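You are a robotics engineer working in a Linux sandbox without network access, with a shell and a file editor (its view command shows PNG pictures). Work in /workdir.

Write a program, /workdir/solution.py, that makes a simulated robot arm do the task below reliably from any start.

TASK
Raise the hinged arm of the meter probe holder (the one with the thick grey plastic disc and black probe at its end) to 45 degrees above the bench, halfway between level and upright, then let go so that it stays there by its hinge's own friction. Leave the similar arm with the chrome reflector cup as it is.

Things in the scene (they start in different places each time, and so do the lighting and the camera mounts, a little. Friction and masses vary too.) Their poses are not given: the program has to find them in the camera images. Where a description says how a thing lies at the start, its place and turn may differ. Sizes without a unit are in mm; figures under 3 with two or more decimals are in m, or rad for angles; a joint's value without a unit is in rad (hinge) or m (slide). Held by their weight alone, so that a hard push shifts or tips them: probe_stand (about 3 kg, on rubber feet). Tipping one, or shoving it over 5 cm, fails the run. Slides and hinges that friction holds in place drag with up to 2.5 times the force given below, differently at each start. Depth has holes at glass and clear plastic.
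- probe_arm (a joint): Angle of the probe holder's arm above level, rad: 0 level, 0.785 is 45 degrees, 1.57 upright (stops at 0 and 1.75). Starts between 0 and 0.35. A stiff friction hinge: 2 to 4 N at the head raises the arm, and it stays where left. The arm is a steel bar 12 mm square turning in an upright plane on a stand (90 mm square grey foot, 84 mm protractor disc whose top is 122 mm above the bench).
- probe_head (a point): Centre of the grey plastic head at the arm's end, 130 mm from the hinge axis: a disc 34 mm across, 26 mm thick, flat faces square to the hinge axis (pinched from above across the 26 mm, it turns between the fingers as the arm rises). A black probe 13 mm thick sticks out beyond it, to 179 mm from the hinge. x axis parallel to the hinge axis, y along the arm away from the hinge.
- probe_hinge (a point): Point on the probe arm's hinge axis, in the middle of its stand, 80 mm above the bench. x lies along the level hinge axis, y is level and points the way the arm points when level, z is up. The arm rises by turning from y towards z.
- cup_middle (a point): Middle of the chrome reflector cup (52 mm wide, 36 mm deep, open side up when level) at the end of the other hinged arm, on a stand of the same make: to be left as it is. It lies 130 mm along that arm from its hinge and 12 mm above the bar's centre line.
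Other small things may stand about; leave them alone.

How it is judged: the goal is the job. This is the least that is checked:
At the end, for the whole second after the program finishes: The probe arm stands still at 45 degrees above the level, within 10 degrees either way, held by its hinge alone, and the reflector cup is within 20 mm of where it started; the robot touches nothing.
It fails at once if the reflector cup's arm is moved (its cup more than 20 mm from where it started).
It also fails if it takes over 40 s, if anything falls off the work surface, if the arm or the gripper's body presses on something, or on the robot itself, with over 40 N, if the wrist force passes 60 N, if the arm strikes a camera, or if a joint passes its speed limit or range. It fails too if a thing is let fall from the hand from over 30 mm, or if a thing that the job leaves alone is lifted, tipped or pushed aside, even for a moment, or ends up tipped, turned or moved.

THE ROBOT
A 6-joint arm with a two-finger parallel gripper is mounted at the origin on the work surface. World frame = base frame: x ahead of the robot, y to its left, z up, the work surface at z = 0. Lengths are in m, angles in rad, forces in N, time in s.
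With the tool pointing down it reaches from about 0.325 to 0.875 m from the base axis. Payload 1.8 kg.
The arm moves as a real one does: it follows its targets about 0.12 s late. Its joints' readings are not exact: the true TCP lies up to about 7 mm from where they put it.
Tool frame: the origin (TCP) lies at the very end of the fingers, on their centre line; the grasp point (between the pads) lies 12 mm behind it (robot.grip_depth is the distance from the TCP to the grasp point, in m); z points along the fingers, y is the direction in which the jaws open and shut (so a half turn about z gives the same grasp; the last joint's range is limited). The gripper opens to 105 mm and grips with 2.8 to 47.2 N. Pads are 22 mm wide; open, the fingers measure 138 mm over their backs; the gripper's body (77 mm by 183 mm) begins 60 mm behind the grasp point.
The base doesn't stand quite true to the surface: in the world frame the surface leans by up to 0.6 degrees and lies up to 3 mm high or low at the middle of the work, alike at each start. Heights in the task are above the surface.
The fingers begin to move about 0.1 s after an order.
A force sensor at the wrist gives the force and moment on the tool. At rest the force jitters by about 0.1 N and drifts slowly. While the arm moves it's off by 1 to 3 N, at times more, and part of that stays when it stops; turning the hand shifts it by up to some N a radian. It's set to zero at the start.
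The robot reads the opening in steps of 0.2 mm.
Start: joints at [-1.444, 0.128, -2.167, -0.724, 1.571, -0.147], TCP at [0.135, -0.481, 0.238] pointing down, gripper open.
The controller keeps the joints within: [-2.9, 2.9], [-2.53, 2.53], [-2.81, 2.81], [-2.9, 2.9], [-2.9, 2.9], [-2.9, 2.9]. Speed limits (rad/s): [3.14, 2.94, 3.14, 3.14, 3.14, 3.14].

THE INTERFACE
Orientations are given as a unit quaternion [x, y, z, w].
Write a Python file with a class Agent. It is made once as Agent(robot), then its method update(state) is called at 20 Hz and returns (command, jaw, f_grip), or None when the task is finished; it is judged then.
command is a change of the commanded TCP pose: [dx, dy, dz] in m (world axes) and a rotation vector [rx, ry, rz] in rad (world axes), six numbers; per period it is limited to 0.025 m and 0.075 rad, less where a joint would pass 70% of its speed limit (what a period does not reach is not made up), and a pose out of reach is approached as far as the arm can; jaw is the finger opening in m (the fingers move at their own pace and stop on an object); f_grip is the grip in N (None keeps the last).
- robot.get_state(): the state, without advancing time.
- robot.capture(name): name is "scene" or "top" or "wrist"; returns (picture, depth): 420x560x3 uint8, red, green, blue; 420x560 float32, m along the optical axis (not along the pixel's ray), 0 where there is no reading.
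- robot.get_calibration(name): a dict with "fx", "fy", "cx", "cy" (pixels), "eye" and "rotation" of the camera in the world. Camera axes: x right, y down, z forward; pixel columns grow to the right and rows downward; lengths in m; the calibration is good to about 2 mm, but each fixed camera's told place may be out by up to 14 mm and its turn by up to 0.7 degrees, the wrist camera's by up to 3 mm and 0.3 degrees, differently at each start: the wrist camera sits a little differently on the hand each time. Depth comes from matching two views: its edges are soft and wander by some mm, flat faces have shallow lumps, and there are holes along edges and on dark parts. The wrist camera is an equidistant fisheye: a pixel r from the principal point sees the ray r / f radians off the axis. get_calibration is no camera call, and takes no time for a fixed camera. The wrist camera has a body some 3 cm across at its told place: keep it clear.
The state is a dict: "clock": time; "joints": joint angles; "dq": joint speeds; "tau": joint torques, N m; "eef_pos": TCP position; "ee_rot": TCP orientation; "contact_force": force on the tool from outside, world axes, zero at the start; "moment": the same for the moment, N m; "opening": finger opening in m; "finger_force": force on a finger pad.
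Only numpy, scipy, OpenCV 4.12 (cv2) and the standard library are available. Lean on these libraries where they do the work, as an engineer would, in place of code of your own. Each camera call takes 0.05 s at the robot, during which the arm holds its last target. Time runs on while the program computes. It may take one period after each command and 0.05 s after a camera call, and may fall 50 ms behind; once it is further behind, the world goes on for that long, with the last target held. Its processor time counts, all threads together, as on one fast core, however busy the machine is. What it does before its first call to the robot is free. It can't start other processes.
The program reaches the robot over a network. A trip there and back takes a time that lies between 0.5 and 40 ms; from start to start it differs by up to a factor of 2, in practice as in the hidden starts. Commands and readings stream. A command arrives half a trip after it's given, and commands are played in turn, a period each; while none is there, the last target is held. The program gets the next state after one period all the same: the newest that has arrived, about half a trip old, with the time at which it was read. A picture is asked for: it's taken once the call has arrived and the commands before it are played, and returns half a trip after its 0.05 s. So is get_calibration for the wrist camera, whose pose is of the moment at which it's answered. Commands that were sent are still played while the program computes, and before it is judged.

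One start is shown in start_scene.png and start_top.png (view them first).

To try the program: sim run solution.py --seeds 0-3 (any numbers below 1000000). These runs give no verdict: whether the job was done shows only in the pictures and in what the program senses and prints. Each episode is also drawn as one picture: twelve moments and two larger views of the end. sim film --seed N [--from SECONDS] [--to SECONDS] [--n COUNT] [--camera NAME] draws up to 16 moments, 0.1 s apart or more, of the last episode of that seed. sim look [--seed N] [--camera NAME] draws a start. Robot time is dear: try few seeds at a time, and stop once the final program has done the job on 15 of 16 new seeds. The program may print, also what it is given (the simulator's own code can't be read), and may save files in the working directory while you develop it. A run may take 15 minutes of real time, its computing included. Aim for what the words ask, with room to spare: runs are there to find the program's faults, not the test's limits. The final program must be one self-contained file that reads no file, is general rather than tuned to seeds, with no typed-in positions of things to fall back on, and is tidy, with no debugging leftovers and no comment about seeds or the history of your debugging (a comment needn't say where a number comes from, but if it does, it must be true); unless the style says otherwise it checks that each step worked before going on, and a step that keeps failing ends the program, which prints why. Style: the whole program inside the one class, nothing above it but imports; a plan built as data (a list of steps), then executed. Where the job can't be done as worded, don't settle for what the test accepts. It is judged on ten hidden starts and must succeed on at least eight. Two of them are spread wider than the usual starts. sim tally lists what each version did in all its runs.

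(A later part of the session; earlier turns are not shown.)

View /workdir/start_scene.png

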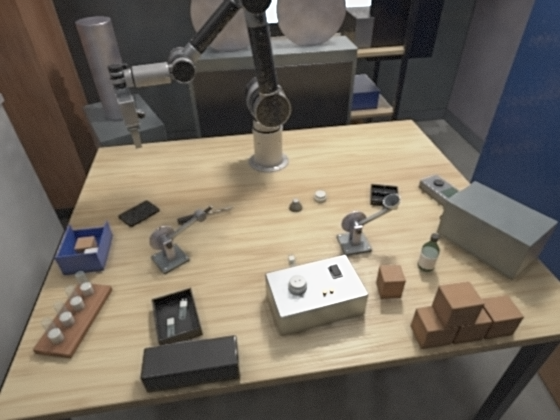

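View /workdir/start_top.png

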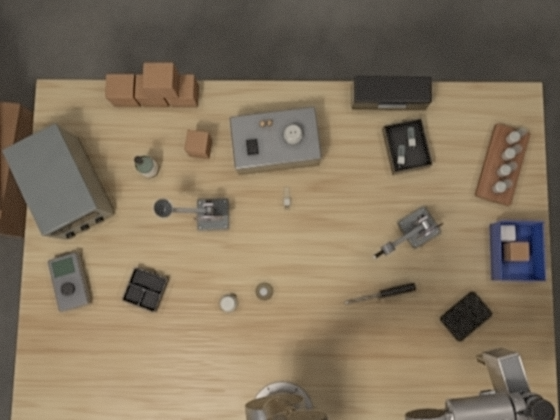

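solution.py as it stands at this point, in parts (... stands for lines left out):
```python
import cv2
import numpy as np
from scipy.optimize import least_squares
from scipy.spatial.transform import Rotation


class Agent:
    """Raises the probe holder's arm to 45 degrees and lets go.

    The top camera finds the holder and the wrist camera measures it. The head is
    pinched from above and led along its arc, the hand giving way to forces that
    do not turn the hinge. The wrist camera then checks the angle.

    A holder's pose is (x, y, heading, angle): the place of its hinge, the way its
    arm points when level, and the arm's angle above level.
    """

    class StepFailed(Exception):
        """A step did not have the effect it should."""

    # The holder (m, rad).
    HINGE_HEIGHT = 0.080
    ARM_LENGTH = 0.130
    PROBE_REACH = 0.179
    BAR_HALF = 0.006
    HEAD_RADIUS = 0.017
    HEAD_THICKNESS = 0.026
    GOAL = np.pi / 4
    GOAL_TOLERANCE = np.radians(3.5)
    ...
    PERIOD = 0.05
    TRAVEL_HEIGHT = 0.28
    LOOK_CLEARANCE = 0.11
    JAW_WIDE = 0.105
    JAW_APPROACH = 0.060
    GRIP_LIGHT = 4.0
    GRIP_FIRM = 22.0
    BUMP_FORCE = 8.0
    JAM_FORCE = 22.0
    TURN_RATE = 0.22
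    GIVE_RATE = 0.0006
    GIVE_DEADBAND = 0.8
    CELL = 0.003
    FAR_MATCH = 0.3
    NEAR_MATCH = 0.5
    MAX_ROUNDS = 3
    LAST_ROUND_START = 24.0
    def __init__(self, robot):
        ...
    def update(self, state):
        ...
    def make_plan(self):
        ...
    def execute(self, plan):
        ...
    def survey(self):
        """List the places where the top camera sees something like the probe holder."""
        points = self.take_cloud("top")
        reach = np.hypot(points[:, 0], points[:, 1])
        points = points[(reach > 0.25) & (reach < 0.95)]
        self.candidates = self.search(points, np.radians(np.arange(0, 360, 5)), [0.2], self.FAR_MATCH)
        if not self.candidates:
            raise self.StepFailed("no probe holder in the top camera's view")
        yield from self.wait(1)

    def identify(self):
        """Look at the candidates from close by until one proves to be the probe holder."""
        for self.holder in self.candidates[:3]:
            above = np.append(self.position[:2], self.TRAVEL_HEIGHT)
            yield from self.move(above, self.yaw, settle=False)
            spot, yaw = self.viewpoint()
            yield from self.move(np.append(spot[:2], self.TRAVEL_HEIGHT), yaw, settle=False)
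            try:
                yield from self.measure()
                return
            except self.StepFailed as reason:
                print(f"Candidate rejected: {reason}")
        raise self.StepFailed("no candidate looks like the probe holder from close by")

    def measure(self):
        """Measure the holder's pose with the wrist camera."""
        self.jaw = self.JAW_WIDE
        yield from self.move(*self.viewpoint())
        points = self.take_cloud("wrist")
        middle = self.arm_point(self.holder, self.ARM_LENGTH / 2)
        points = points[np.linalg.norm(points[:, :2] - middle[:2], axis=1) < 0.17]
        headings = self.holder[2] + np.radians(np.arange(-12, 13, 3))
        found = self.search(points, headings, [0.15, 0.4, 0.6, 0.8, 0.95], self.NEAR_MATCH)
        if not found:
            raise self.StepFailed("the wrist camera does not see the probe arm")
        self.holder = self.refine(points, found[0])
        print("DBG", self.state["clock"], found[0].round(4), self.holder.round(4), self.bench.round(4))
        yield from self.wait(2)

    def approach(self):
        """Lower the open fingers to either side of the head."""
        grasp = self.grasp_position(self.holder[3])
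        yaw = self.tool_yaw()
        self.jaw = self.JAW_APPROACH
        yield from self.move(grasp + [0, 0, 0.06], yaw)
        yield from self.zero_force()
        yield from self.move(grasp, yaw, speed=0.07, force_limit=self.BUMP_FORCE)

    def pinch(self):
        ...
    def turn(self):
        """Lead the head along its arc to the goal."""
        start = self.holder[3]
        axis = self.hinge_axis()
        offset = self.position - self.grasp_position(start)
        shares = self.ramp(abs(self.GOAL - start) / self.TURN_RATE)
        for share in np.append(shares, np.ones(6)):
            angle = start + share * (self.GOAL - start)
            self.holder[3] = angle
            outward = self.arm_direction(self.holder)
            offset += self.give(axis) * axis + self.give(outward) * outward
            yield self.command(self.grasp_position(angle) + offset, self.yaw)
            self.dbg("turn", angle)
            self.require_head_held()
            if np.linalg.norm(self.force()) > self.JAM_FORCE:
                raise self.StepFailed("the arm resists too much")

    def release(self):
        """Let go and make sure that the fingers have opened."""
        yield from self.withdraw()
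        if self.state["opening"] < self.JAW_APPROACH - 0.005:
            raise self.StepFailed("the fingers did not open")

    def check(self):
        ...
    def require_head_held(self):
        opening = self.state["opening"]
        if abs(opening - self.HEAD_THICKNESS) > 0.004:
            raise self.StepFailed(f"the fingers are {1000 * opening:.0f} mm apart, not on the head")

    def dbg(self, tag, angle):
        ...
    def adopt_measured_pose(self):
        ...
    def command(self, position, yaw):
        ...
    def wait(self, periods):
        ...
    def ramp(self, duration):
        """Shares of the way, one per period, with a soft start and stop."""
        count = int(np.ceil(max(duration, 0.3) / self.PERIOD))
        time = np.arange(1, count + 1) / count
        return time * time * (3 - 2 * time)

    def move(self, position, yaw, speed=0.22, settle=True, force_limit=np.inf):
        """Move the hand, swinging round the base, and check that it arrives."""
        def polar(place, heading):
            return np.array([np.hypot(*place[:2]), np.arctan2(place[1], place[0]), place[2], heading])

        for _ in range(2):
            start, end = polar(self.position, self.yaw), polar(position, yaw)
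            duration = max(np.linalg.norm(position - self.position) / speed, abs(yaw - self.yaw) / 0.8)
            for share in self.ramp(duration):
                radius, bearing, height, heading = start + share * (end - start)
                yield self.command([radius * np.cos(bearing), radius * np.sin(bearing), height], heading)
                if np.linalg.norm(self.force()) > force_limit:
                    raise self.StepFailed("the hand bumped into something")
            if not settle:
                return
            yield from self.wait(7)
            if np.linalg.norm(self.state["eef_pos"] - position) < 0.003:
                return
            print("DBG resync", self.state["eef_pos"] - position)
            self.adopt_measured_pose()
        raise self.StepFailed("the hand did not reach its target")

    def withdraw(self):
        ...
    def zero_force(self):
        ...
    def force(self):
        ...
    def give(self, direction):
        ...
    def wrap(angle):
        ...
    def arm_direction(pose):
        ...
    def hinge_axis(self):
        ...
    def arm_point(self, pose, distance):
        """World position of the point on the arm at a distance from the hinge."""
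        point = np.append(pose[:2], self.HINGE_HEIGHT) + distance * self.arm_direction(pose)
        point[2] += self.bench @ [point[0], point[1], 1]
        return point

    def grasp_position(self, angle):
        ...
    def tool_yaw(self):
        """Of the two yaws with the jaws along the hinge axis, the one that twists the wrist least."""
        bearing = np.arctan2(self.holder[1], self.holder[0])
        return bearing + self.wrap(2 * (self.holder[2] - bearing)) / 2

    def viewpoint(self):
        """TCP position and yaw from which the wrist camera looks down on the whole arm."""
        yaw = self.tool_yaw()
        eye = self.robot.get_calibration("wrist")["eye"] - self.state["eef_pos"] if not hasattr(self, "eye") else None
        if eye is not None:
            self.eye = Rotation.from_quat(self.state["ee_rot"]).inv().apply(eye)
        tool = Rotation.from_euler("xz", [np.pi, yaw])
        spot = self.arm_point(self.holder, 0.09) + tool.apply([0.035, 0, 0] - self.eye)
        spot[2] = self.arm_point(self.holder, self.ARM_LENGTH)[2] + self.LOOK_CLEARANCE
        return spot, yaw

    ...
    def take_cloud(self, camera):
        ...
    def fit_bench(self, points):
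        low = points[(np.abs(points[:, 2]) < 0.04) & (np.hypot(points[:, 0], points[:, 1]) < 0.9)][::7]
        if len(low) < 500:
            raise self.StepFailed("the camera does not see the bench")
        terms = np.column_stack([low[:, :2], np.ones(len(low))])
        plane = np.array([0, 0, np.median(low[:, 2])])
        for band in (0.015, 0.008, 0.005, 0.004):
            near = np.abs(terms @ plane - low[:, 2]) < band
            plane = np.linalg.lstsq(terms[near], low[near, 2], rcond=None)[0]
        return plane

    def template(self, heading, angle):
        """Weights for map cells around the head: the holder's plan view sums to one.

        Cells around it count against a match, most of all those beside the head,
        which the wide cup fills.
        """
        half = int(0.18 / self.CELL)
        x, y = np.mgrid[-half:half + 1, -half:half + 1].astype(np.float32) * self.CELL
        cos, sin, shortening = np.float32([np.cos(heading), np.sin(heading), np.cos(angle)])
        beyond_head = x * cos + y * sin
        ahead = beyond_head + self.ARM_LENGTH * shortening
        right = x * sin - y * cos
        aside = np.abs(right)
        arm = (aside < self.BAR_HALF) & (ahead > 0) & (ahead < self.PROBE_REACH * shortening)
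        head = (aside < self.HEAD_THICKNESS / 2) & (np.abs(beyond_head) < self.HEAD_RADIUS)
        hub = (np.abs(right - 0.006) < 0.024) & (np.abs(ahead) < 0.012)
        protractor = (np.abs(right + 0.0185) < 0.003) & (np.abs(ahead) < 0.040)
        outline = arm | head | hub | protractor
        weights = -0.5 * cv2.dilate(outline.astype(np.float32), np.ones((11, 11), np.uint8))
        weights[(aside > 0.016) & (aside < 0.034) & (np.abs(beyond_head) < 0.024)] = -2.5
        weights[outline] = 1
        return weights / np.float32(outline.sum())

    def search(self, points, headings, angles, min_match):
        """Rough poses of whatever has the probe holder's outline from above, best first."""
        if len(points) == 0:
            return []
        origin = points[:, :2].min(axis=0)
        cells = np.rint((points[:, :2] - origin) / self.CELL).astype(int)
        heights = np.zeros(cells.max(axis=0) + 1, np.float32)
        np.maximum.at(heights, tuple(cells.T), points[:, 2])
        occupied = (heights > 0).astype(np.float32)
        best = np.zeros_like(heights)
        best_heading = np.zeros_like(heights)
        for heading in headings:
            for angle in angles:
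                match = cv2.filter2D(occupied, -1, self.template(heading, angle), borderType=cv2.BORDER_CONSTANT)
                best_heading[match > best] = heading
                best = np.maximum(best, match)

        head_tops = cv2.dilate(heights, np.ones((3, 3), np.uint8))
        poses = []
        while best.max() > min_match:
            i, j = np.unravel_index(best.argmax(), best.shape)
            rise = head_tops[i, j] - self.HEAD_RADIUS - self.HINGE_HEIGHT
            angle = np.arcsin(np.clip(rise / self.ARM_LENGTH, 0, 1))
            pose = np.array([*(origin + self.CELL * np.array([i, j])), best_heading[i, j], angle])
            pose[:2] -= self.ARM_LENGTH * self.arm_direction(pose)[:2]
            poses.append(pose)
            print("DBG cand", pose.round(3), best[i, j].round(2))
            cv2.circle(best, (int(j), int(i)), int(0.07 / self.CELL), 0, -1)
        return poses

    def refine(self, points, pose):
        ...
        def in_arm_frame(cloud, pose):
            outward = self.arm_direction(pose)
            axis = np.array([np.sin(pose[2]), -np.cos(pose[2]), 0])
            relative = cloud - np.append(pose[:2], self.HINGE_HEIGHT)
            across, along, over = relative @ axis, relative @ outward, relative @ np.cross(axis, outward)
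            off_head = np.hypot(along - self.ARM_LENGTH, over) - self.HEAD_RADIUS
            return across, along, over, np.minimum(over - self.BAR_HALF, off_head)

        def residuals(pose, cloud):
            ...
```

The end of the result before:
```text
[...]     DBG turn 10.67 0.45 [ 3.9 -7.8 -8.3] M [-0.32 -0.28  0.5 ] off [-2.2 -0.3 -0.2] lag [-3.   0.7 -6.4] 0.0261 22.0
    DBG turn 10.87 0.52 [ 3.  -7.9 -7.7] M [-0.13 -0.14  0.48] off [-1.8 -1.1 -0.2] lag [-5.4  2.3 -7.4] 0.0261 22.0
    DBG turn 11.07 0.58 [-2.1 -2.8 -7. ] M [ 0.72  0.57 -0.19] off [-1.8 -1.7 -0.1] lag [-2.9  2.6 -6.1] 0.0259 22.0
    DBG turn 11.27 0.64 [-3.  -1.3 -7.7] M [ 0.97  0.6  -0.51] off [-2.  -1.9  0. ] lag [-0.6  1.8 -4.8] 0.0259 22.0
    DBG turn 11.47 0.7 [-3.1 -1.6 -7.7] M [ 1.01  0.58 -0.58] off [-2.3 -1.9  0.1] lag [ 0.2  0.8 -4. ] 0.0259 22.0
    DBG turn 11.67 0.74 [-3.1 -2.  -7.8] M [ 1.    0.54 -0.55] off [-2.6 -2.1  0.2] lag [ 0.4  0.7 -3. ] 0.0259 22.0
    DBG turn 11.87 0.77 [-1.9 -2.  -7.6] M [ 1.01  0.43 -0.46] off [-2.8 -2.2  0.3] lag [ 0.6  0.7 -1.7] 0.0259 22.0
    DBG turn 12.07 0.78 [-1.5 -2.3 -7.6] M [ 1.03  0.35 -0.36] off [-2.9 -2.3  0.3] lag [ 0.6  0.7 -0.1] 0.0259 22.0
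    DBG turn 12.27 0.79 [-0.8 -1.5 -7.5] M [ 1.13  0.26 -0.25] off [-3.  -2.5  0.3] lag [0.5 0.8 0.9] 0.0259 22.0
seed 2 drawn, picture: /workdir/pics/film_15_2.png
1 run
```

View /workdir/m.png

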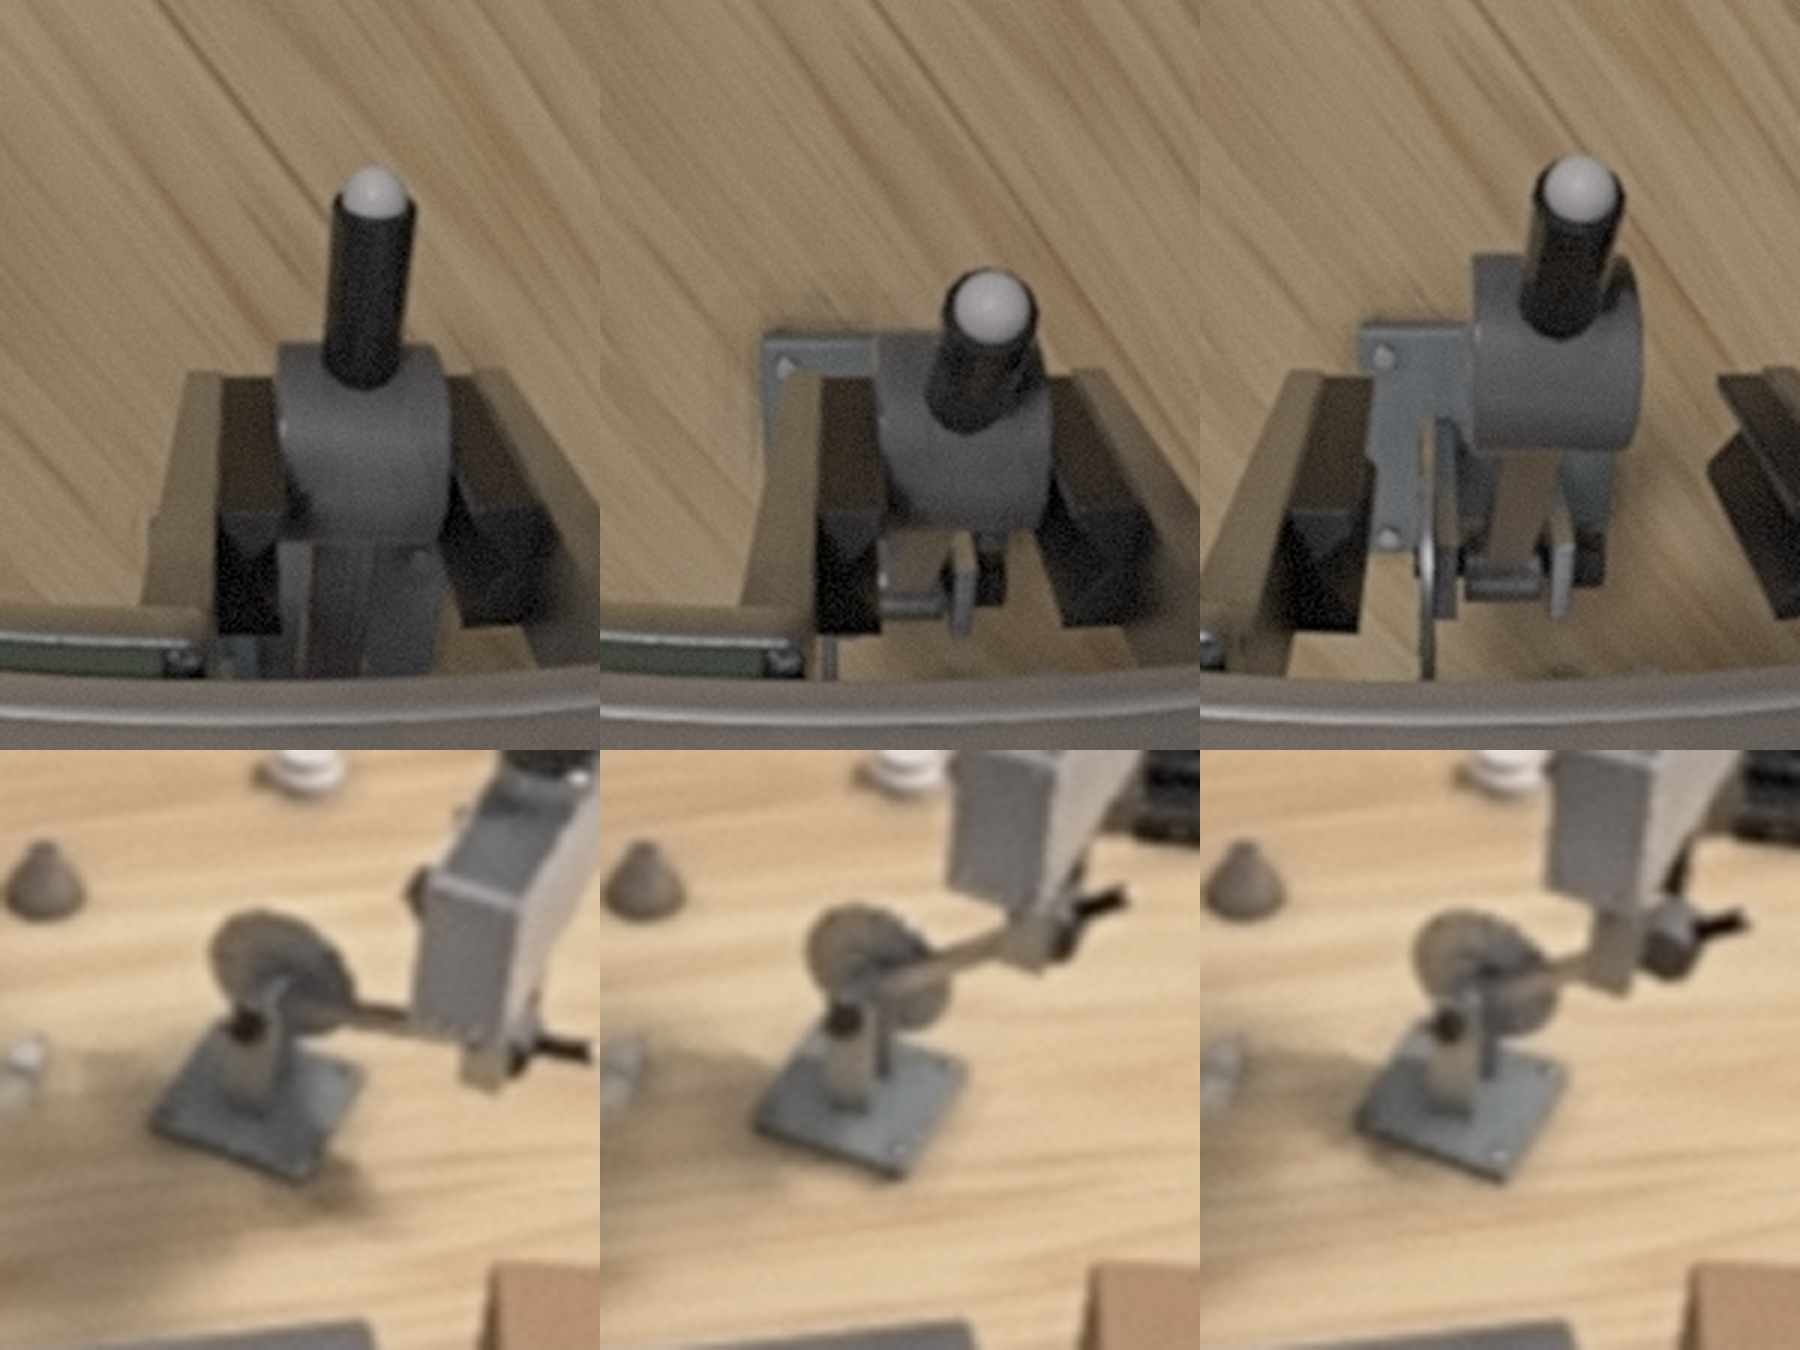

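```bash
cd /workdir; cp solution.py v1.py; cat > solution.py <<'E'
import cv2
import numpy as np
from scipy.optimize import least_squares
from scipy.spatial.transform import Rotation


class Agent:
    """Raises the probe holder's arm to 45 degrees and lets go.

    The top camera finds the holder and the wrist camera measures it. The head is
    pinched from above and led along its arc. The hand turns with it, a little ahead,
    so that the pads' friction helps to drive the hinge: a plain pull on the head can
    rock the stand. After letting go, the wrist camera checks the angle.

    A holder's pose is (x, y, heading, angle): the place of its hinge, the way its
    arm points when level, and the arm's angle above level. Units: m, rad, N, s.
    """

    class StepFailed(Exception):
        """A step did not have the effect it should."""

    # The holder.
    HINGE_HEIGHT = 0.080
    ARM_LENGTH = 0.130
    PROBE_REACH = 0.179
    BAR_HALF = 0.006
    HEAD_RADIUS = 0.017
    HEAD_THICKNESS = 0.026
    GOAL = np.pi / 4
    GOAL_TOLERANCE = np.radians(3.5)

    # Motion.
    PERIOD = 0.05
    TRAVEL_HEIGHT = 0.28
    LOOK_CLEARANCE = 0.11     # of the fingertips over the head
    JAW_WIDE = 0.105
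    JAW_APPROACH = 0.060
    GRIP_LIGHT = 3.0
    GRIP_FIRM = 42.0
    BUMP_FORCE = 8.0
    JAM_FORCE = 25.0
    TURN_RATE = 0.16
    HAND_LEAD = 1.15          # the hand's turn per turn of the arm
    GIVE_RATE = 0.0005        # m/s per N
    GIVE_DEADBAND = 2.0

    # Perception.
    CELL = 0.003
    FAR_MATCH = 0.3
    NEAR_MATCH = 0.5

    # Retries.
    MAX_FAILURES = 3
    LAST_RETRY_TIME = 26.0

    def __init__(self, robot):
        self.robot = robot
        self.state = None
        self.position = None      # commanded TCP position
        self.yaw = None           # commanded heading of the tool's x axis, before tilting
        self.tilt = None          # commanded lean from pointing down, a rotation vector
        self.jaw = self.JAW_WIDE
        self.grip = self.GRIP_LIGHT
        self.force_zero = np.zeros(3)
        self.eye = None           # the wrist camera's place in the tool frame
        self.eye_error = 0.0      # of its told place, along the tool's y axis
        self.bench = None         # z = bench @ (x, y, 1)
        self.candidates = []
        self.holder = None
        self.routine = self.execute(self.make_plan())

    def update(self, state):
        self.state = state
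        return next(self.routine, None)

    # ---------------------------------------------------------------- plan

    def make_plan(self):
        """Steps as (name, action, name of the step to go on from if it fails)."""
        return [
            ("calibrate", self.calibrate, "calibrate"),
            ("survey", self.survey, "survey"),
            ("identify", self.identify, "survey"),
            ("approach", self.approach, "measure"),
            ("pinch", self.pinch, "measure"),
            ("turn", self.turn, "measure"),
            ("release", self.release, "release"),
            ("measure", self.measure, "measure"),
            ("check", self.check, "approach"),
        ]

    def execute(self, plan):
        names = [name for name, _, _ in plan]
        failures = dict.fromkeys(names, 0)
        self.adopt_measured_pose()
        index = 0
        while index < len(plan):
            name, action, fallback = plan[index]
            try:
                yield from action()
                index += 1
            except self.StepFailed as reason:
                print(f"Step '{name}' failed: {reason}.")
                failures[name] += 1
                yield from self.withdraw()
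                if failures[name] >= self.MAX_FAILURES or self.state["clock"] > self.LAST_RETRY_TIME:
                    print(f"Giving up: no tries or no time left for '{name}'.")
                    return
                index = names.index(fallback)
        print("Done: the probe arm stands at the goal.")

    # --------------------------------------------------------------- steps

    def calibrate(self):
        """Find the wrist camera's sideways error from where it sees the open fingers."""
        to_tool = Rotation.from_quat(self.state["ee_rot"]).inv()
        points, eye = self.capture_points("wrist")
        self.eye = to_tool.apply(eye - self.state["eef_pos"])
        x, y, z = to_tool.apply(points - self.state["eef_pos"]).T
        tips = y[(np.abs(x) < 0.03) & (np.abs(y) < 0.08) & (z > -0.02) & (z < 0.01)]
        if min((tips > 0).sum(), (tips < 0).sum()) < 50:
            raise self.StepFailed("the wrist camera does not see both fingers")
        self.eye_error = (np.median(tips[tips > 0]) + np.median(tips[tips < 0])) / 2
        yield from self.wait(1)

    def survey(self):
        """List the places where the top camera sees something like the probe holder."""
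        points = self.above_bench(self.capture_points("top")[0])
        reach = np.hypot(points[:, 0], points[:, 1])
        points = points[(reach > 0.25) & (reach < 0.95)]
        self.candidates = self.search(points, np.radians(np.arange(0, 360, 5)), [0.2], self.FAR_MATCH)
        if not self.candidates:
            raise self.StepFailed("the top camera sees no probe holder")
        yield from self.wait(1)

    def identify(self):
        """Look at the candidates from close by until one proves to be the probe holder."""
        for candidate in self.candidates[:3]:
            self.holder = candidate
            spot, yaw = self.viewpoint()
            yield from self.move(np.append(self.position[:2], self.TRAVEL_HEIGHT), self.yaw)
            yield from self.move(np.append(spot[:2], self.TRAVEL_HEIGHT), yaw)
            try:
                yield from self.measure()
                return
            except self.StepFailed as reason:
                print(f"Candidate rejected: {reason}.")
        raise self.StepFailed("no candidate looks like the probe holder from close by")

    def approach(self):
        """Lower the open fingers to either side of the head."""
        grasp = self.head_centre() - [0, 0, self.robot.grip_depth]
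        self.jaw = self.JAW_APPROACH
        yield from self.move(grasp + [0, 0, 0.06], self.tool_yaw())
        yield from self.settle(0.003)
        yield from self.zero_force()
        yield from self.move(grasp, self.yaw, speed=0.06, force_limit=self.BUMP_FORCE)
        yield from self.settle(0.0008)

    def pinch(self):
        """Close lightly, giving way to any sideways push, then grip firmly."""
        yield from self.zero_force()
        axis = self.hinge_axis(self.holder)
        for grip, periods in ((self.GRIP_LIGHT, 20), (self.GRIP_FIRM, 6)):
            self.grip = grip
            for _ in range(periods):
                self.jaw = max(self.jaw - 0.003, 0.0)
                yield self.command(self.position + self.give_way(axis), self.yaw, self.tilt)
        self.require_head_held()

    def turn(self):
        """Lead the head along its arc to the goal, giving way to forces across the arc."""
        start = self.holder[3]
        axis = self.hinge_axis(self.holder)
        to_tcp = np.array([0, 0, -self.robot.grip_depth])
        offset = self.position - to_tcp - self.head_centre()
        shares = self.ramp(abs(self.GOAL - start) / self.TURN_RATE)
        peak_force = 0.0
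        for share in np.append(shares, np.ones(6)):
            turned = share * (self.GOAL - start)
            self.holder[3] = start + turned
            tilt = self.HAND_LEAD * turned * axis
            offset += self.give_way(axis) + self.give_way(self.arm_direction(self.holder))
            position = self.head_centre() + offset + Rotation.from_rotvec(tilt).apply(to_tcp)
            yield self.command(position, self.yaw, tilt)
            self.require_head_held()
            peak_force = max(peak_force, np.linalg.norm(self.force()))
            if peak_force > self.JAM_FORCE:
                raise self.StepFailed("the arm resists too much")
        print(f"Turned the arm with at most {peak_force:.1f} N.")

    def release(self):
        """Let go and get clear."""
        yield from self.withdraw()
        if not self.fingers_open():
            raise self.StepFailed("the fingers did not open")

    def measure(self):
        """Measure the holder's pose with the wrist camera."""
        self.jaw = self.JAW_WIDE
        yield from self.move(*self.viewpoint())
        yield from self.settle(0.002)
        points, _ = self.capture_points("wrist")
        points -= self.orientation(self.yaw, self.tilt).apply([0, self.eye_error, 0])
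        points = self.above_bench(points[points[:, 2] < self.position[2] - 0.01])
        middle = self.arm_point(self.ARM_LENGTH / 2)
        points = points[np.linalg.norm(points[:, :2] - middle[:2], axis=1) < 0.17]
        headings = self.holder[2] + np.radians(np.arange(-12, 13, 3))
        found = self.search(points, headings, [0.15, 0.4, 0.6, 0.8, 0.95], self.NEAR_MATCH)
        if not found:
            raise self.StepFailed("the wrist camera does not see the probe arm")
        self.holder = self.refine(points, found[0])
        x, y, heading, angle = self.holder
        print(f"Hinge at ({x:.3f}, {y:.3f}), heading {np.degrees(heading):.1f}, "
              f"arm at {np.degrees(angle):.1f} degrees.")
        yield from self.wait(2)

    def check(self):
        """Make sure that the freed arm was measured at the goal."""
        if abs(self.holder[3] - self.GOAL) > self.GOAL_TOLERANCE:
            raise self.StepFailed("the arm is not at the goal")
        yield from self.wait(1)

    # -------------------------------------------------------------- motion

    @staticmethod
    def orientation(yaw, tilt):
        return Rotation.from_rotvec(tilt) * Rotation.from_euler("xz", [np.pi, yaw])

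    def adopt_measured_pose(self):
        measured = Rotation.from_quat(self.state["ee_rot"])
        if self.yaw is None:
            x_axis = measured.apply([1, 0, 0])
            self.yaw = np.arctan2(x_axis[1], x_axis[0])
        self.tilt = (measured * self.orientation(self.yaw, np.zeros(3)).inv()).as_rotvec()
        self.position = np.array(self.state["eef_pos"])

    def command(self, position, yaw, tilt):
        """The period's order that takes the commanded pose to the one given."""
        turn = self.orientation(yaw, tilt) * self.orientation(self.yaw, self.tilt).inv()
        change = np.append(position - self.position, turn.as_rotvec())
        self.position, self.yaw, self.tilt = position, yaw, tilt
        return change, self.jaw, self.grip

    def wait(self, periods):
        for _ in range(periods):
            yield np.zeros(6), self.jaw, self.grip

    def ramp(self, duration):
        """Shares of the way, one per period, with a soft start and stop."""
        count = int(np.ceil(max(duration, 0.5) / self.PERIOD))
        time = np.arange(1, count + 1) / count
        return time * time * (3 - 2 * time)

    def move(self, position, yaw, speed=0.22, force_limit=np.inf):
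        """Move the hand to a pose pointing down, swinging round the base."""
        def polar(place, heading):
            return np.array([np.hypot(*place[:2]), np.arctan2(place[1], place[0]), place[2], heading])

        start, end, tilt = polar(self.position, self.yaw), polar(position, yaw), self.tilt
        turn = abs(yaw - self.yaw) + np.linalg.norm(tilt)
        for share in self.ramp(max(np.linalg.norm(position - self.position) / speed, turn / 0.7)):
            radius, bearing, height, heading = start + share * (end - start)
            place = np.array([radius * np.cos(bearing), radius * np.sin(bearing), height])
            yield self.command(place, heading, (1 - share) * tilt)
            if np.linalg.norm(self.force()) > force_limit:
                raise self.StepFailed("the hand bumped into something")

    def settle(self, tolerance):
        """Give the hand time to come to rest on its target; fail if it stays far off."""
        calm = 0
        for _ in range(24):
            yield from self.wait(1)
            error = np.linalg.norm(self.state["eef_pos"] - self.position)
            calm = calm + 1 if error < tolerance else 0
            if calm == 4:
                return
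        if error > 0.007:
            self.adopt_measured_pose()
            raise self.StepFailed("the hand did not reach its target")

    def withdraw(self):
        """Open the fingers and, once they are open, rise straight up clear of the holder."""
        self.jaw = max(self.jaw, self.JAW_APPROACH)
        for _ in range(30):
            yield from self.wait(1)
            if self.fingers_open():
                height = max(self.position[2], self.TRAVEL_HEIGHT)
                yield from self.move(np.append(self.position[:2], height), self.yaw, speed=0.12)
                return

    # ------------------------------------------------------------- sensing

    def fingers_open(self):
        return self.state["opening"] > self.JAW_APPROACH - 0.005

    def require_head_held(self):
        opening = self.state["opening"]
        if abs(opening - self.HEAD_THICKNESS) > 0.004:
            raise self.StepFailed(f"the fingers are {1000 * opening:.0f} mm apart, not on the head")

    def zero_force(self):
        readings = []
        for _ in range(3):
            yield from self.wait(1)
            readings.append(self.state["contact_force"])
        self.force_zero = np.mean(readings, axis=0)

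    def force(self):
        return self.state["contact_force"] - self.force_zero

    def give_way(self, direction):
        """This period's shift that gives way to the force along a direction."""
        force = self.force() @ direction
        excess = force - np.clip(force, -self.GIVE_DEADBAND, self.GIVE_DEADBAND)
        return self.GIVE_RATE * self.PERIOD * excess * direction

    # ------------------------------------------------------------ geometry

    @staticmethod
    def arm_direction(pose):
        _, _, heading, angle = pose
        return np.array([np.cos(heading) * np.cos(angle), np.sin(heading) * np.cos(angle), np.sin(angle)])

    @staticmethod
    def hinge_axis(pose):
        return np.array([np.sin(pose[2]), -np.cos(pose[2]), 0.0])

    def arm_point(self, distance):
        """World position of the point on the arm at a distance from the hinge."""
        point = np.append(self.holder[:2], self.HINGE_HEIGHT) + distance * self.arm_direction(self.holder)
        point[2] += self.bench @ [point[0], point[1], 1]
        return point

    def head_centre(self):
        return self.arm_point(self.ARM_LENGTH)

    def tool_yaw(self):
        """Of the two yaws with the jaws along the hinge axis, the one that twists the wrist least.

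        Near a tie the hand keeps the one it has.
        """
        bearing = np.arctan2(self.holder[1], self.holder[0])
        yaws = self.holder[2] + np.pi * np.arange(-3, 3)
        return yaws[np.argmin(np.abs(yaws - bearing) + 0.2 * np.abs(yaws - self.yaw))]

    def viewpoint(self):
        """TCP position and yaw from which the wrist camera looks down on the whole arm."""
        yaw = self.tool_yaw()
        spot = self.arm_point(0.09) + self.orientation(yaw, np.zeros(3)).apply([0.035, 0, 0] - self.eye)
        spot[2] = self.head_centre()[2] + self.LOOK_CLEARANCE
        return spot, yaw

    # ---------------------------------------------------------- perception

    def capture_points(self, camera):
        """A camera's depth picture as world points, and the camera's place."""
        _, depth = self.robot.capture(camera)
        lens = self.robot.get_calibration(camera)
        rows, columns = np.nonzero(depth)
        rays = np.column_stack([(columns - lens["cx"]) / lens["fx"], (rows - lens["cy"]) / lens["fy"]])
        if camera == "wrist":
            off_axis = np.linalg.norm(rays, axis=1, keepdims=True) + 1e-9
            rays *= np.tan(off_axis) / off_axis
        points = np.column_stack([rays, np.ones(len(rays))]) * depth[rows, columns, None]
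        return Rotation.from_quat(lens["rotation"]).apply(points) + lens["eye"], lens["eye"]

    def above_bench(self, points):
        """Fit the bench; return the points at the arm's heights as (x, y, height over it)."""
        low = points[(np.abs(points[:, 2]) < 0.04) & (np.hypot(points[:, 0], points[:, 1]) < 0.9)][::7]
        if len(low) < 500:
            raise self.StepFailed("the camera does not see the bench")
        terms = np.column_stack([low[:, :2], np.ones(len(low))])
        self.bench = np.array([0, 0, np.median(low[:, 2])])
        for band in (0.015, 0.008, 0.005, 0.004):
            near = np.abs(terms @ self.bench - low[:, 2]) < band
            self.bench = np.linalg.lstsq(terms[near], low[near, 2], rcond=None)[0]
        height = points[:, 2] - points[:, :2] @ self.bench[:2] - self.bench[2]
        return np.column_stack([points[:, :2], height])[(height > 0.06) & (height < 0.25)]

E
python3 - <<'E'
o=open('/workdir/v1.py').read()
t=o[o.index('    def template('):]
t=''.join(l for l in t.splitlines(True) if 'DBG' not in l)
t=t.replace("            outward = self.arm_direction(pose)\n            axis = np.array([np.sin(pose[2]), -np.cos(pose[2]), 0])\n","            outward, axis = self.arm_direction(pose), self.hinge_axis(pose)\n")
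t=t.replace("match = cv2.filter2D(occupied, -1, self.template(heading, angle), borderType","weights = self.template(heading, angle)\n                match = cv2.filter2D(occupied, -1, weights, borderType")
open('/workdir/solution.py','a').write(t)
E
cat > hooks.py <<'E'

Base=Agent
class Agent(Base):
    n=0; tag=''
    def pinch(s):
        s.tag='pinch'; print('eye',round(s.eye_error,4)); yield from Base.pinch(s)
    def turn(s):
        s.tag='turn'; s.p0=None; yield from Base.turn(s); s.tag='rel'; s.k=0
    def update(s,st):
        out=Base.update(s,st); s.n+=1
        if s.tag=='rel':
            s.k+=1
            if s.k>14: s.tag=''
        if s.tag and s.n%5==0:
            o=s.arm_direction(s.holder); a=s.hinge_axis(s.holder); B=np.array([a,o,np.cross(a,o)])
            R=Rotation.from_quat(st['ee_rot']); z=R.apply([0,0,1]); np.set_printoptions(suppress=True)
            M=st['moment']-np.cross(z*.19,s.force())
            off=s.position-s.orientation(s.yaw,s.tilt).apply([0,0,s.robot.grip_depth])-s.head_centre()
            print(s.tag,round(st['clock'],1),round(s.holder[3],2),'F',(B@s.force()).round(1),'M',round(M@a,2),'off',(1e3*B@off).round(1),'lag',(1e3*B@(st['eef_pos']-s.position)).round(1),round((R*s.orientation(s.yaw,s.tilt).inv()).as_rotvec()@a,3),round(st['opening'],4), st['joints'].round(2) if s.tag=='rel' else '')
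        return out
E
cat solution.py hooks.py > dbg.py; sim run dbg.py --seeds 1-2
```

```text
seed 1: ran (19.02 s, 0.33 s of it while the program computed)
  peaks (forces smoothed over 0.04 s; joint_speed as a share of its limit): {'wrist_N': 14.92, 'joint_speed': 0.35}
  printed:
    Hinge at (0.604, -0.201), heading 120.1, arm at 0.5 degrees.
    eye -0.0001
    pinch 8.0 0.01 F [-0.1 -0.1 -0.1] M 0.02 off [-0.  0. -0.] lag [-0.3 -0.6  0.5] -0.002 0.06 
    pinch 8.2 0.01 F [ 0.2  0.1 -0.2] M 0.0 off [-0.  0. -0.] lag [-0.3 -0.6  0.5] -0.002 0.0538 
    pinch 8.5 0.01 F [ 0.1 -0.  -0.2] M 0.01 off [-0.  0. -0.] lag [-0.2 -0.5  0.5] -0.001 0.039 
    pinch 8.7 0.01 F [-1.2 -2.5  1.1] M 0.02 off [-0.  0. -0.] lag [-0.4 -0.4  0.4] -0.001 0.0261 
    pinch 9.0 0.01 F [-0.9 -2.8  1.4] M -0.03 off [-0.  0. -0.] lag [-0.4 -0.4  0.4] -0.001 0.0261 
    pinch 9.2 0.01 F [-1.  -3.   1.5] M -0.05 off [-0.  0. -0.] lag [-0.4 -0.4  0.4] -0.001 0.0259 
    turn 9.5 0.01 F [-1.  -3.   1.6] M -0.06 off [-0.  -0.1  0. ] lag [-0.4 -0.3 -0.3] -0.008 0.0259 
    turn 9.7 0.03 F [  6.1 -10.5  -2.8] M -0.14 off [ 0.2 -0.7  0. ] lag [-1.6  0.4 -1.8] -0.019 0.0259 
    turn 10.0 0.06 F [ 3.4 -5.1 -0.6] M -0.6 off [ 0.5 -1.4  0. ] lag [-2.  1. -3.] -0.026 0.0259 
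    turn 10.2 0.09 F [ 0.6 -1.9  0.4] M -0.6 off [ 0.6 -1.6  0.1] lag [-2.   1.1 -4.5] -0.03 0.0259 
    turn 10.5 0.13 F [-1.3  0.5 -0.1] M -0.6 off [ 0.6 -1.6  0.2] lag [-1.8  1.  -5.3] -0.035 0.0259 
    turn 10.7 0.18 F [-1.8  0.8 -0.8] M -0.65 off [ 0.6 -1.6  0.2] lag [-1.8  0.9 -6. ] -0.04 0.0259 
    turn 11.0 0.23 F [-1.5  0.7 -0.2] M -0.66 off [ 0.6 -1.6  0.3] lag [-1.8  0.8 -6.5] -0.044 0.0259 
    turn 11.2 0.29 F [-1.5  1.4 -0.3] M -0.81 off [ 0.6 -1.6  0.4] lag [-1.8  0.7 -6.9] -0.047 0.0259 
    turn 11.5 0.35 F [-1.5  1.3 -0.9] M -0.75 off [ 0.6 -1.5  0.5] lag [-1.7  0.7 -7.3] -0.048 0.0259 
    turn 11.7 0.41 F [-1.7  1.  -0.5] M -0.72 off [ 0.6 -1.5  0.6] lag [-1.6  0.6 -7.3] -0.049 0.0259 
    turn 12.0 0.47 F [  1.8 -12.8  -7.4] M 0.45 off [ 0.6 -1.9  0.7] lag [-1.8  1.3 -4.6] -0.054 0.0259 
    turn 12.2 0.53 F [ 0.2 -4.1 -6. ] M -0.23 off [ 0.6 -2.8  0.8] lag [-1.9  2.6 -3.8] -0.053 0.0259 
    turn 12.5 0.58 F [-2.5  0.3 -2.9] M -0.67 off [ 0.6 -2.7  1. ] lag [-1.7  2.5 -3.2] -0.051 0.0259 
    turn 12.7 0.63 F [-3.   0.2 -0.7] M -0.82 off [ 0.5 -2.7  1.1] lag [-1.5  2.5 -2.2] -0.049 0.0259 
    turn 13.0 0.68 F [-2.3 -0.7  0.2] M -0.85 off [ 0.5 -2.6  1.2] lag [-1.4  2.6 -1.3] -0.046 0.0259 
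    turn 13.2 0.72 F [-1.9 -1.2  0.2] M -0.97 off [ 0.4 -2.6  1.3] lag [-1.3  2.6 -0.4] -0.041 0.0259 
    turn 13.5 0.75 F [-3.1 -1.8  0.2] M -0.99 off [ 0.4 -2.5  1.4] lag [-1.2  2.7  0.4] -0.034 0.0259 
    turn 13.7 0.77 F [-4.6  9.1 -0.4] M -1.06 off [ 0.1 -1.9  1.5] lag [-0.5  2.  -1.1] -0.019 0.0259 
    turn 14.0 0.78 F [-3.1  3.5 -1. ] M -0.98 off [-0.2 -1.5  1.5] lag [-0.5  1.8  0.1] -0.012 0.0259 
    turn 14.2 0.79 F [-3.7  6.5  0.3] M -1.1 off [-0.3 -0.9  1.5] lag [-0.2  1.3  1.1] -0.003 0.0259 
    Turned the arm with at most 16.5 N.
    rel 14.5 0.79 F [-3.   4.8 -0.7] M -1.01 off [-0.5 -0.7  1.5] lag [-0.2  1.1  1.3] -0.002 0.0259 [-0.49  0.69 -1.28  0.42  1.99  0.37]
    rel 14.7 0.79 F [-0.1 -0.3 -0.5] M -0.44 off [-0.5 -0.7  1.5] lag [-0.1  0.6  0.9] -0.001 0.0421 [-0.49  0.69 -1.28  0.42  1.99  0.37]
    rel 15.0 0.79 F [ 0.1 -0.2 -0.6] M -0.44 off [-0.5  4.8  6.4] lag [-0.2 -4.5 -4.3] 0.057 0.0598 [-0.49  0.69 -1.28  0.42  1.99  0.37]
    Hinge at (0.605, -0.200), heading 120.5, arm at 44.7 degrees.
    Done: the probe arm stands at the goal.
seed 2: ran (17.37 s, 0.57 s of it while the program computed)
  peaks (forces smoothed over 0.04 s; joint_speed as a share of its limit): {'wrist_N': 11.38, 'joint_speed': 0.63}
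  printed:
    Hinge at (0.552, 0.109), heading 52.6, arm at 13.1 degrees.
    eye 0.0023
    pinch 8.5 0.23 F [ 0.   0.1 -0.1] M 0.0 off [-0.  0. -0.] lag [ 0.3 -0.2  0.7] 0.002 0.06 
    pinch 8.7 0.23 F [-0.1  0.1 -0.2] M 0.01 off [-0.  0. -0.] lag [ 0.3 -0.1  0.7] 0.002 0.0515 
    pinch 9.0 0.23 F [-0.3  0.1  0.1] M 0.02 off [-0.  0. -0.] lag [ 0.4 -0.2  0.7] 0.002 0.0365 
    pinch 9.2 0.23 F [-3.8  0.1  0.7] M 0.02 off [-0.1  0.  -0. ] lag [ 0.3 -0.2  0.6] 0.002 0.0261 
    pinch 9.5 0.23 F [-2.3  3.1  2.5] M -0.01 off [-0.2  0.  -0. ] lag [ 0.4 -0.2  0.6] 0.002 0.0259 
    turn 9.7 0.23 F [-2.   3.3  2.5] M -0.02 off [-0.3  0.  -0. ] lag [ 0.5 -0.3  0.6] 0.002 0.0259 
    turn 10.0 0.24 F [-1.8  4.2  2.3] M -0.1 off [-0.3  0.2 -0. ] lag [ 0.4 -0.6 -0.8] -0.01 0.0259 
    turn 10.2 0.27 F [ 8.3 -0.1 -0.3] M -0.5 off [ 0.1  0.3 -0. ] lag [-1.2 -0.9 -3.7] -0.028 0.0259 
    turn 10.5 0.3 F [ 6.9 -1.3 -0.5] M -0.6 off [ 0.9  0.3 -0. ] lag [-2.9 -1.  -5.5] -0.04 0.0259 
    turn 10.7 0.35 F [ 5.4 -0.4 -0.9] M -0.71 off [ 1.4  0.3 -0. ] lag [-3.3 -1.1 -6.7] -0.048 0.0259 
    turn 11.0 0.4 F [ 3.3 -1.3 -0.6] M -0.72 off [ 1.7  0.3 -0.1] lag [-3.4 -1.1 -7.3] -0.052 0.0259 
    turn 11.2 0.46 F [-0.2 -1.2 -0.4] M -0.62 off [ 1.7  0.3 -0.1] lag [-3.1 -1.1 -7.2] -0.054 0.0259 
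    turn 11.5 0.52 F [-0.2 -1.4 -1. ] M -0.65 off [ 1.7  0.3 -0.1] lag [-3.1 -1.1 -7.3] -0.055 0.0259 
    turn 11.7 0.58 F [-0.6 -2.7 -0.9] M -0.79 off [ 1.7  0.3 -0.1] lag [-3.  -1.  -6.6] -0.055 0.0259 
    turn 12.0 0.63 F [  0.2 -10.1  -3.3] M -0.31 off [ 1.7 -0.4 -0.1] lag [-2.9 -0.1 -4.4] -0.054 0.0259 
    turn 12.2 0.68 F [ 0.3 -9.1 -3. ] M -0.49 off [ 1.7 -1.4 -0.1] lag [-2.7  0.9 -3.2] -0.047 0.0259 
    turn 12.5 0.73 F [-0.9 -7.5 -0.9] M -0.65 off [ 1.7 -2.1  0. ] lag [-2.4  1.8 -2.3] -0.038 0.0259 
    turn 12.7 0.76 F [-5.  -0.8 -0.4] M -1.01 off [ 1.5 -2.4  0.1] lag [-1.   2.4 -1.7] -0.023 0.0259 
    turn 13.0 0.78 F [-4.8  0.6  0.1] M -1.01 off [ 1.  -2.4  0.1] lag [-0.3  2.5 -0.5] -0.011 0.0259 
    turn 13.2 0.79 F [-5.   2.3 -0.5] M -0.94 off [ 0.7 -2.4  0.1] lag [0.  2.6 1.1] 0.003 0.0259 
    turn 13.5 0.79 F [-3.9  3.5 -0.4] M -0.99 off [ 0.4 -2.3  0.1] lag [0.2 2.4 1.5] 0.006 0.0259 
    Turned the arm with at most 12.0 N.
    rel 13.7 0.79 F [ 0.4 -0.7  0.2] M -0.25 off [ 0.4 -2.3  0.1] lag [0.5 1.8 1.6] 0.006 0.0322 [ 0.02  0.74 -2.14 -1.75  2.06 -0.79]
    rel 14.0 0.79 F [-0.1  0.1 -0. ] M -0.39 off [0.4 3.5 5.4] lag [ 1.3 -5.1 -3.8] 0.046 0.0596 [ 0.02  0.75 -2.14 -1.75  2.06 -0.79]
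    Hinge at (0.550, 0.111), heading 50.8, arm at 45.8 degrees.
    Done: the probe arm stands at the goal.
seed 1 drawn, picture: /workdir/pics/film_17_1.png
seed 2 drawn, picture: /workdir/pics/film_17_2.png
2 run
```

```bash
cd /workdir; sim film --seed 1 --from 9 --to 16.5 --n 6 --camera scene; cat > kin.py <<'E'
import numpy as np,pickle,glob
from scipy.spatial.transform import Rotation as R
from scipy.optimize import least_squares
from solution import Agent
S=[v[3] for f in glob.glob('data/w*.pkl') for v in pickle.load(open(f,'rb'))['views']]+[s['st'] for s in pickle.load(open('data/snap.pkl','rb'))[0]]
D=[(s['joints'],s['eef_pos']) for s in S]
def fk(q,p):
    a,b,c,h,w,L=p; R1=R.from_euler('z',q[0]); t2=q[1];t3=q[1]-q[2];t4=t3+q[3]
    v=lambda t:np.array([np.sin(t),0,np.cos(t)])
    P=np.array([0,w,h])+a*v(t2)+b*v(t3)+c*v(t4)
    Rw=R.from_euler('y',t4-np.pi/2)*R.from_euler('x',SG*(q[4]-np.pi/2))*R.from_euler('z',-q[5])*R.from_euler('x',np.pi)
    return R1.apply(P+L*Rw.apply([0,0,1])),R1*Rw
def tcp(x,y,psi,th0,b=.007):
    ax=np.array([np.sin(psi),-np.cos(psi),0]); t=1.15*(np.pi/4-th0)*ax
    return np.array([x+.092*np.cos(psi),y+.092*np.sin(psi),.172+b])+R.from_rotvec(t).apply([0,0,-.0115]),t
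D+=[([-0.49,0.69,-1.28,0.42,1.99,0.37],tcp(.604,-.201,2.096,.01,.01)[0]),([0.02,0.74,-2.14,-1.75,2.06,-0.79],tcp(.552,.109,.918,.23)[0])]
best=None
for SG in (1,-1):
    r=least_squares(lambda p:np.concatenate([fk(q,p)[0]-x for q,x in D]),[.4,.4,.1,.15,.07,.27]); print(SG,r.x.round(3),abs(r.fun).max())
    if best is None or r.cost<best[0]: best=(r.cost,SG,r.x)
_,SG,p=best
for x in (.40,.47,.61,.68):
  for y in (-.42,-.15,.07,.32):
    row=[]
    for psi in (35,50,90,125,140):
        psi=np.radians(psi); P,t=tcp(x,y,psi,0); be=np.arctan2(y,x); ys=psi+np.pi*np.arange(-3,3); yaw=ys[np.argmin(abs(ys-be)+.2*abs(ys+1.3))]
        G=Agent.orientation(yaw,t)
        r=least_squares(lambda q:np.r_[fk(q,p)[0]-P,.3*(fk(q,p)[1]*G.inv()).as_rotvec()],[be,.4,-1.9,-.7,1.57,be-yaw])
        row.append(('%5.2f %5.2f %5.2f %5.2f'%tuple(r.x[2:]))+('!' if r.cost>1e-8 else ' '))
    print(x,y,' | '.join(row))
E
python3 kin.py
```

View /workdir/pics/film_17_2.png

```text
picture: /workdir/pics/part_1_1.png
1 [0.396 0.323 0.202 0.278 0.073 0.218] 0.0011322805746206005
-1 [0.378 0.299 0.22  0.146 0.097 0.078] 0.11850739034637106
0.4 -0.42 -2.07 -0.93  2.47 -1.73  | -1.92 -0.42  2.40  1.03  | -1.53  0.30  2.01  0.38  | -1.39  0.47  1.59  0.01  | -1.40  0.45  1.40 -0.13 
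0.4 -0.15 -2.62 -2.18  2.43 -1.16  | -2.60 -1.51  2.47 -1.57  | -2.21 -0.16  2.24  0.67  | -1.99  0.20  1.86  0.24  | -1.95  0.25  1.68  0.09 
0.4 0.07 -2.56 -2.88  2.13 -0.51  | -2.63 -2.68  2.31 -0.80  | -2.58 -1.04  2.45  1.28  | -2.23 -0.09  2.18  0.59  | -2.13  0.08  2.02  0.39 
0.4 0.32 -2.18 -2.58  1.64 -0.06  | -2.20 -2.55  1.88 -0.25  | -2.33 -2.07  2.38 -0.97  | -2.23 -0.80  2.45  1.23  | -2.07 -0.33  2.35  0.89 
0.47 -0.42 -1.93 -1.05  2.47 -1.57  | -1.80 -0.52  2.43  1.17  | -1.36  0.34  2.07  0.45  | -1.18  0.56  1.65  0.06  | -1.17  0.56  1.47 -0.08 
0.47 -0.15 -2.40 -2.08  2.39 -1.01  | -2.41 -1.57  2.47 -1.42  | -2.06 -0.20  2.29  0.76  | -1.80  0.24  1.91  0.28  | -1.74  0.31  1.74  0.13 
0.47 0.07 -2.35 -2.58  2.11 -0.49  | -2.41 -2.38  2.30 -0.77  | -2.38 -1.00  2.46  1.32  | -2.03 -0.05  2.20  0.61  | -1.92  0.14  2.03  0.41 
0.47 0.32 -2.01 -2.40  1.70 -0.10  | -2.03 -2.35  1.93 -0.30  | -2.15 -1.83  2.40 -1.04  | -2.02 -0.61  2.43  1.16  | -1.85 -0.19  2.32  0.83 
0.61 -0.42 -1.54 -1.10  2.46 -1.31  | -1.47 -0.60  2.47  1.41  | -0.90  0.48  2.17  0.57  | -0.45  0.91  1.76  0.15  | -0.36  0.97  1.57 -0.00 
0.61 -0.15 -1.92 -1.84  2.33 -0.84  | -1.96 -1.48  2.44 -1.21  | -1.67 -0.17  2.35  0.90  | -1.32  0.41  1.99  0.36  | -1.23  0.51  1.81  0.19 
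0.61 0.07 -1.91 -2.14  2.09 -0.47  | -1.96 -1.97  2.28 -0.74  | -1.94 -0.82  2.46  1.38  | -1.56  0.12  2.21  0.63  | -1.42  0.33  2.05  0.42 
0.61 0.32 -1.60 -2.04  1.77 -0.16  | -1.62 -1.98  1.99 -0.36  | -1.74 -1.41  2.43 -1.14  | -1.53 -0.26  2.41  1.06  | -1.33  0.12  2.29  0.76 
0.68 -0.42 -1.28 -1.04  2.44 -1.21  | -1.23 -0.58  2.47 -1.63  | -0.49  0.65  2.21  0.62  |  0.00  1.08  1.81  0.19! |  0.00  1.09  1.61  0.03!
0.68 -0.15 -1.67 -1.70  2.30 -0.79  | -1.71 -1.39  2.43 -1.14  | -1.43 -0.11  2.37  0.95  | -1.00  0.54  2.02  0.39  | -0.87  0.68  1.84  0.22 
0.68 0.07 -1.66 -1.95  2.09 -0.46  | -1.70 -1.78  2.27 -0.73  | -1.69 -0.71  2.47  1.40  | -1.27  0.25  2.22  0.64  | -1.10  0.47  2.05  0.43 
0.68 0.32 -1.34 -1.86  1.80 -0.19  | -1.37 -1.79  2.02 -0.39  | -1.49 -1.21  2.44 -1.18  | -1.23 -0.08  2.40  1.03  | -0.99  0.31  2.27  0.73
```

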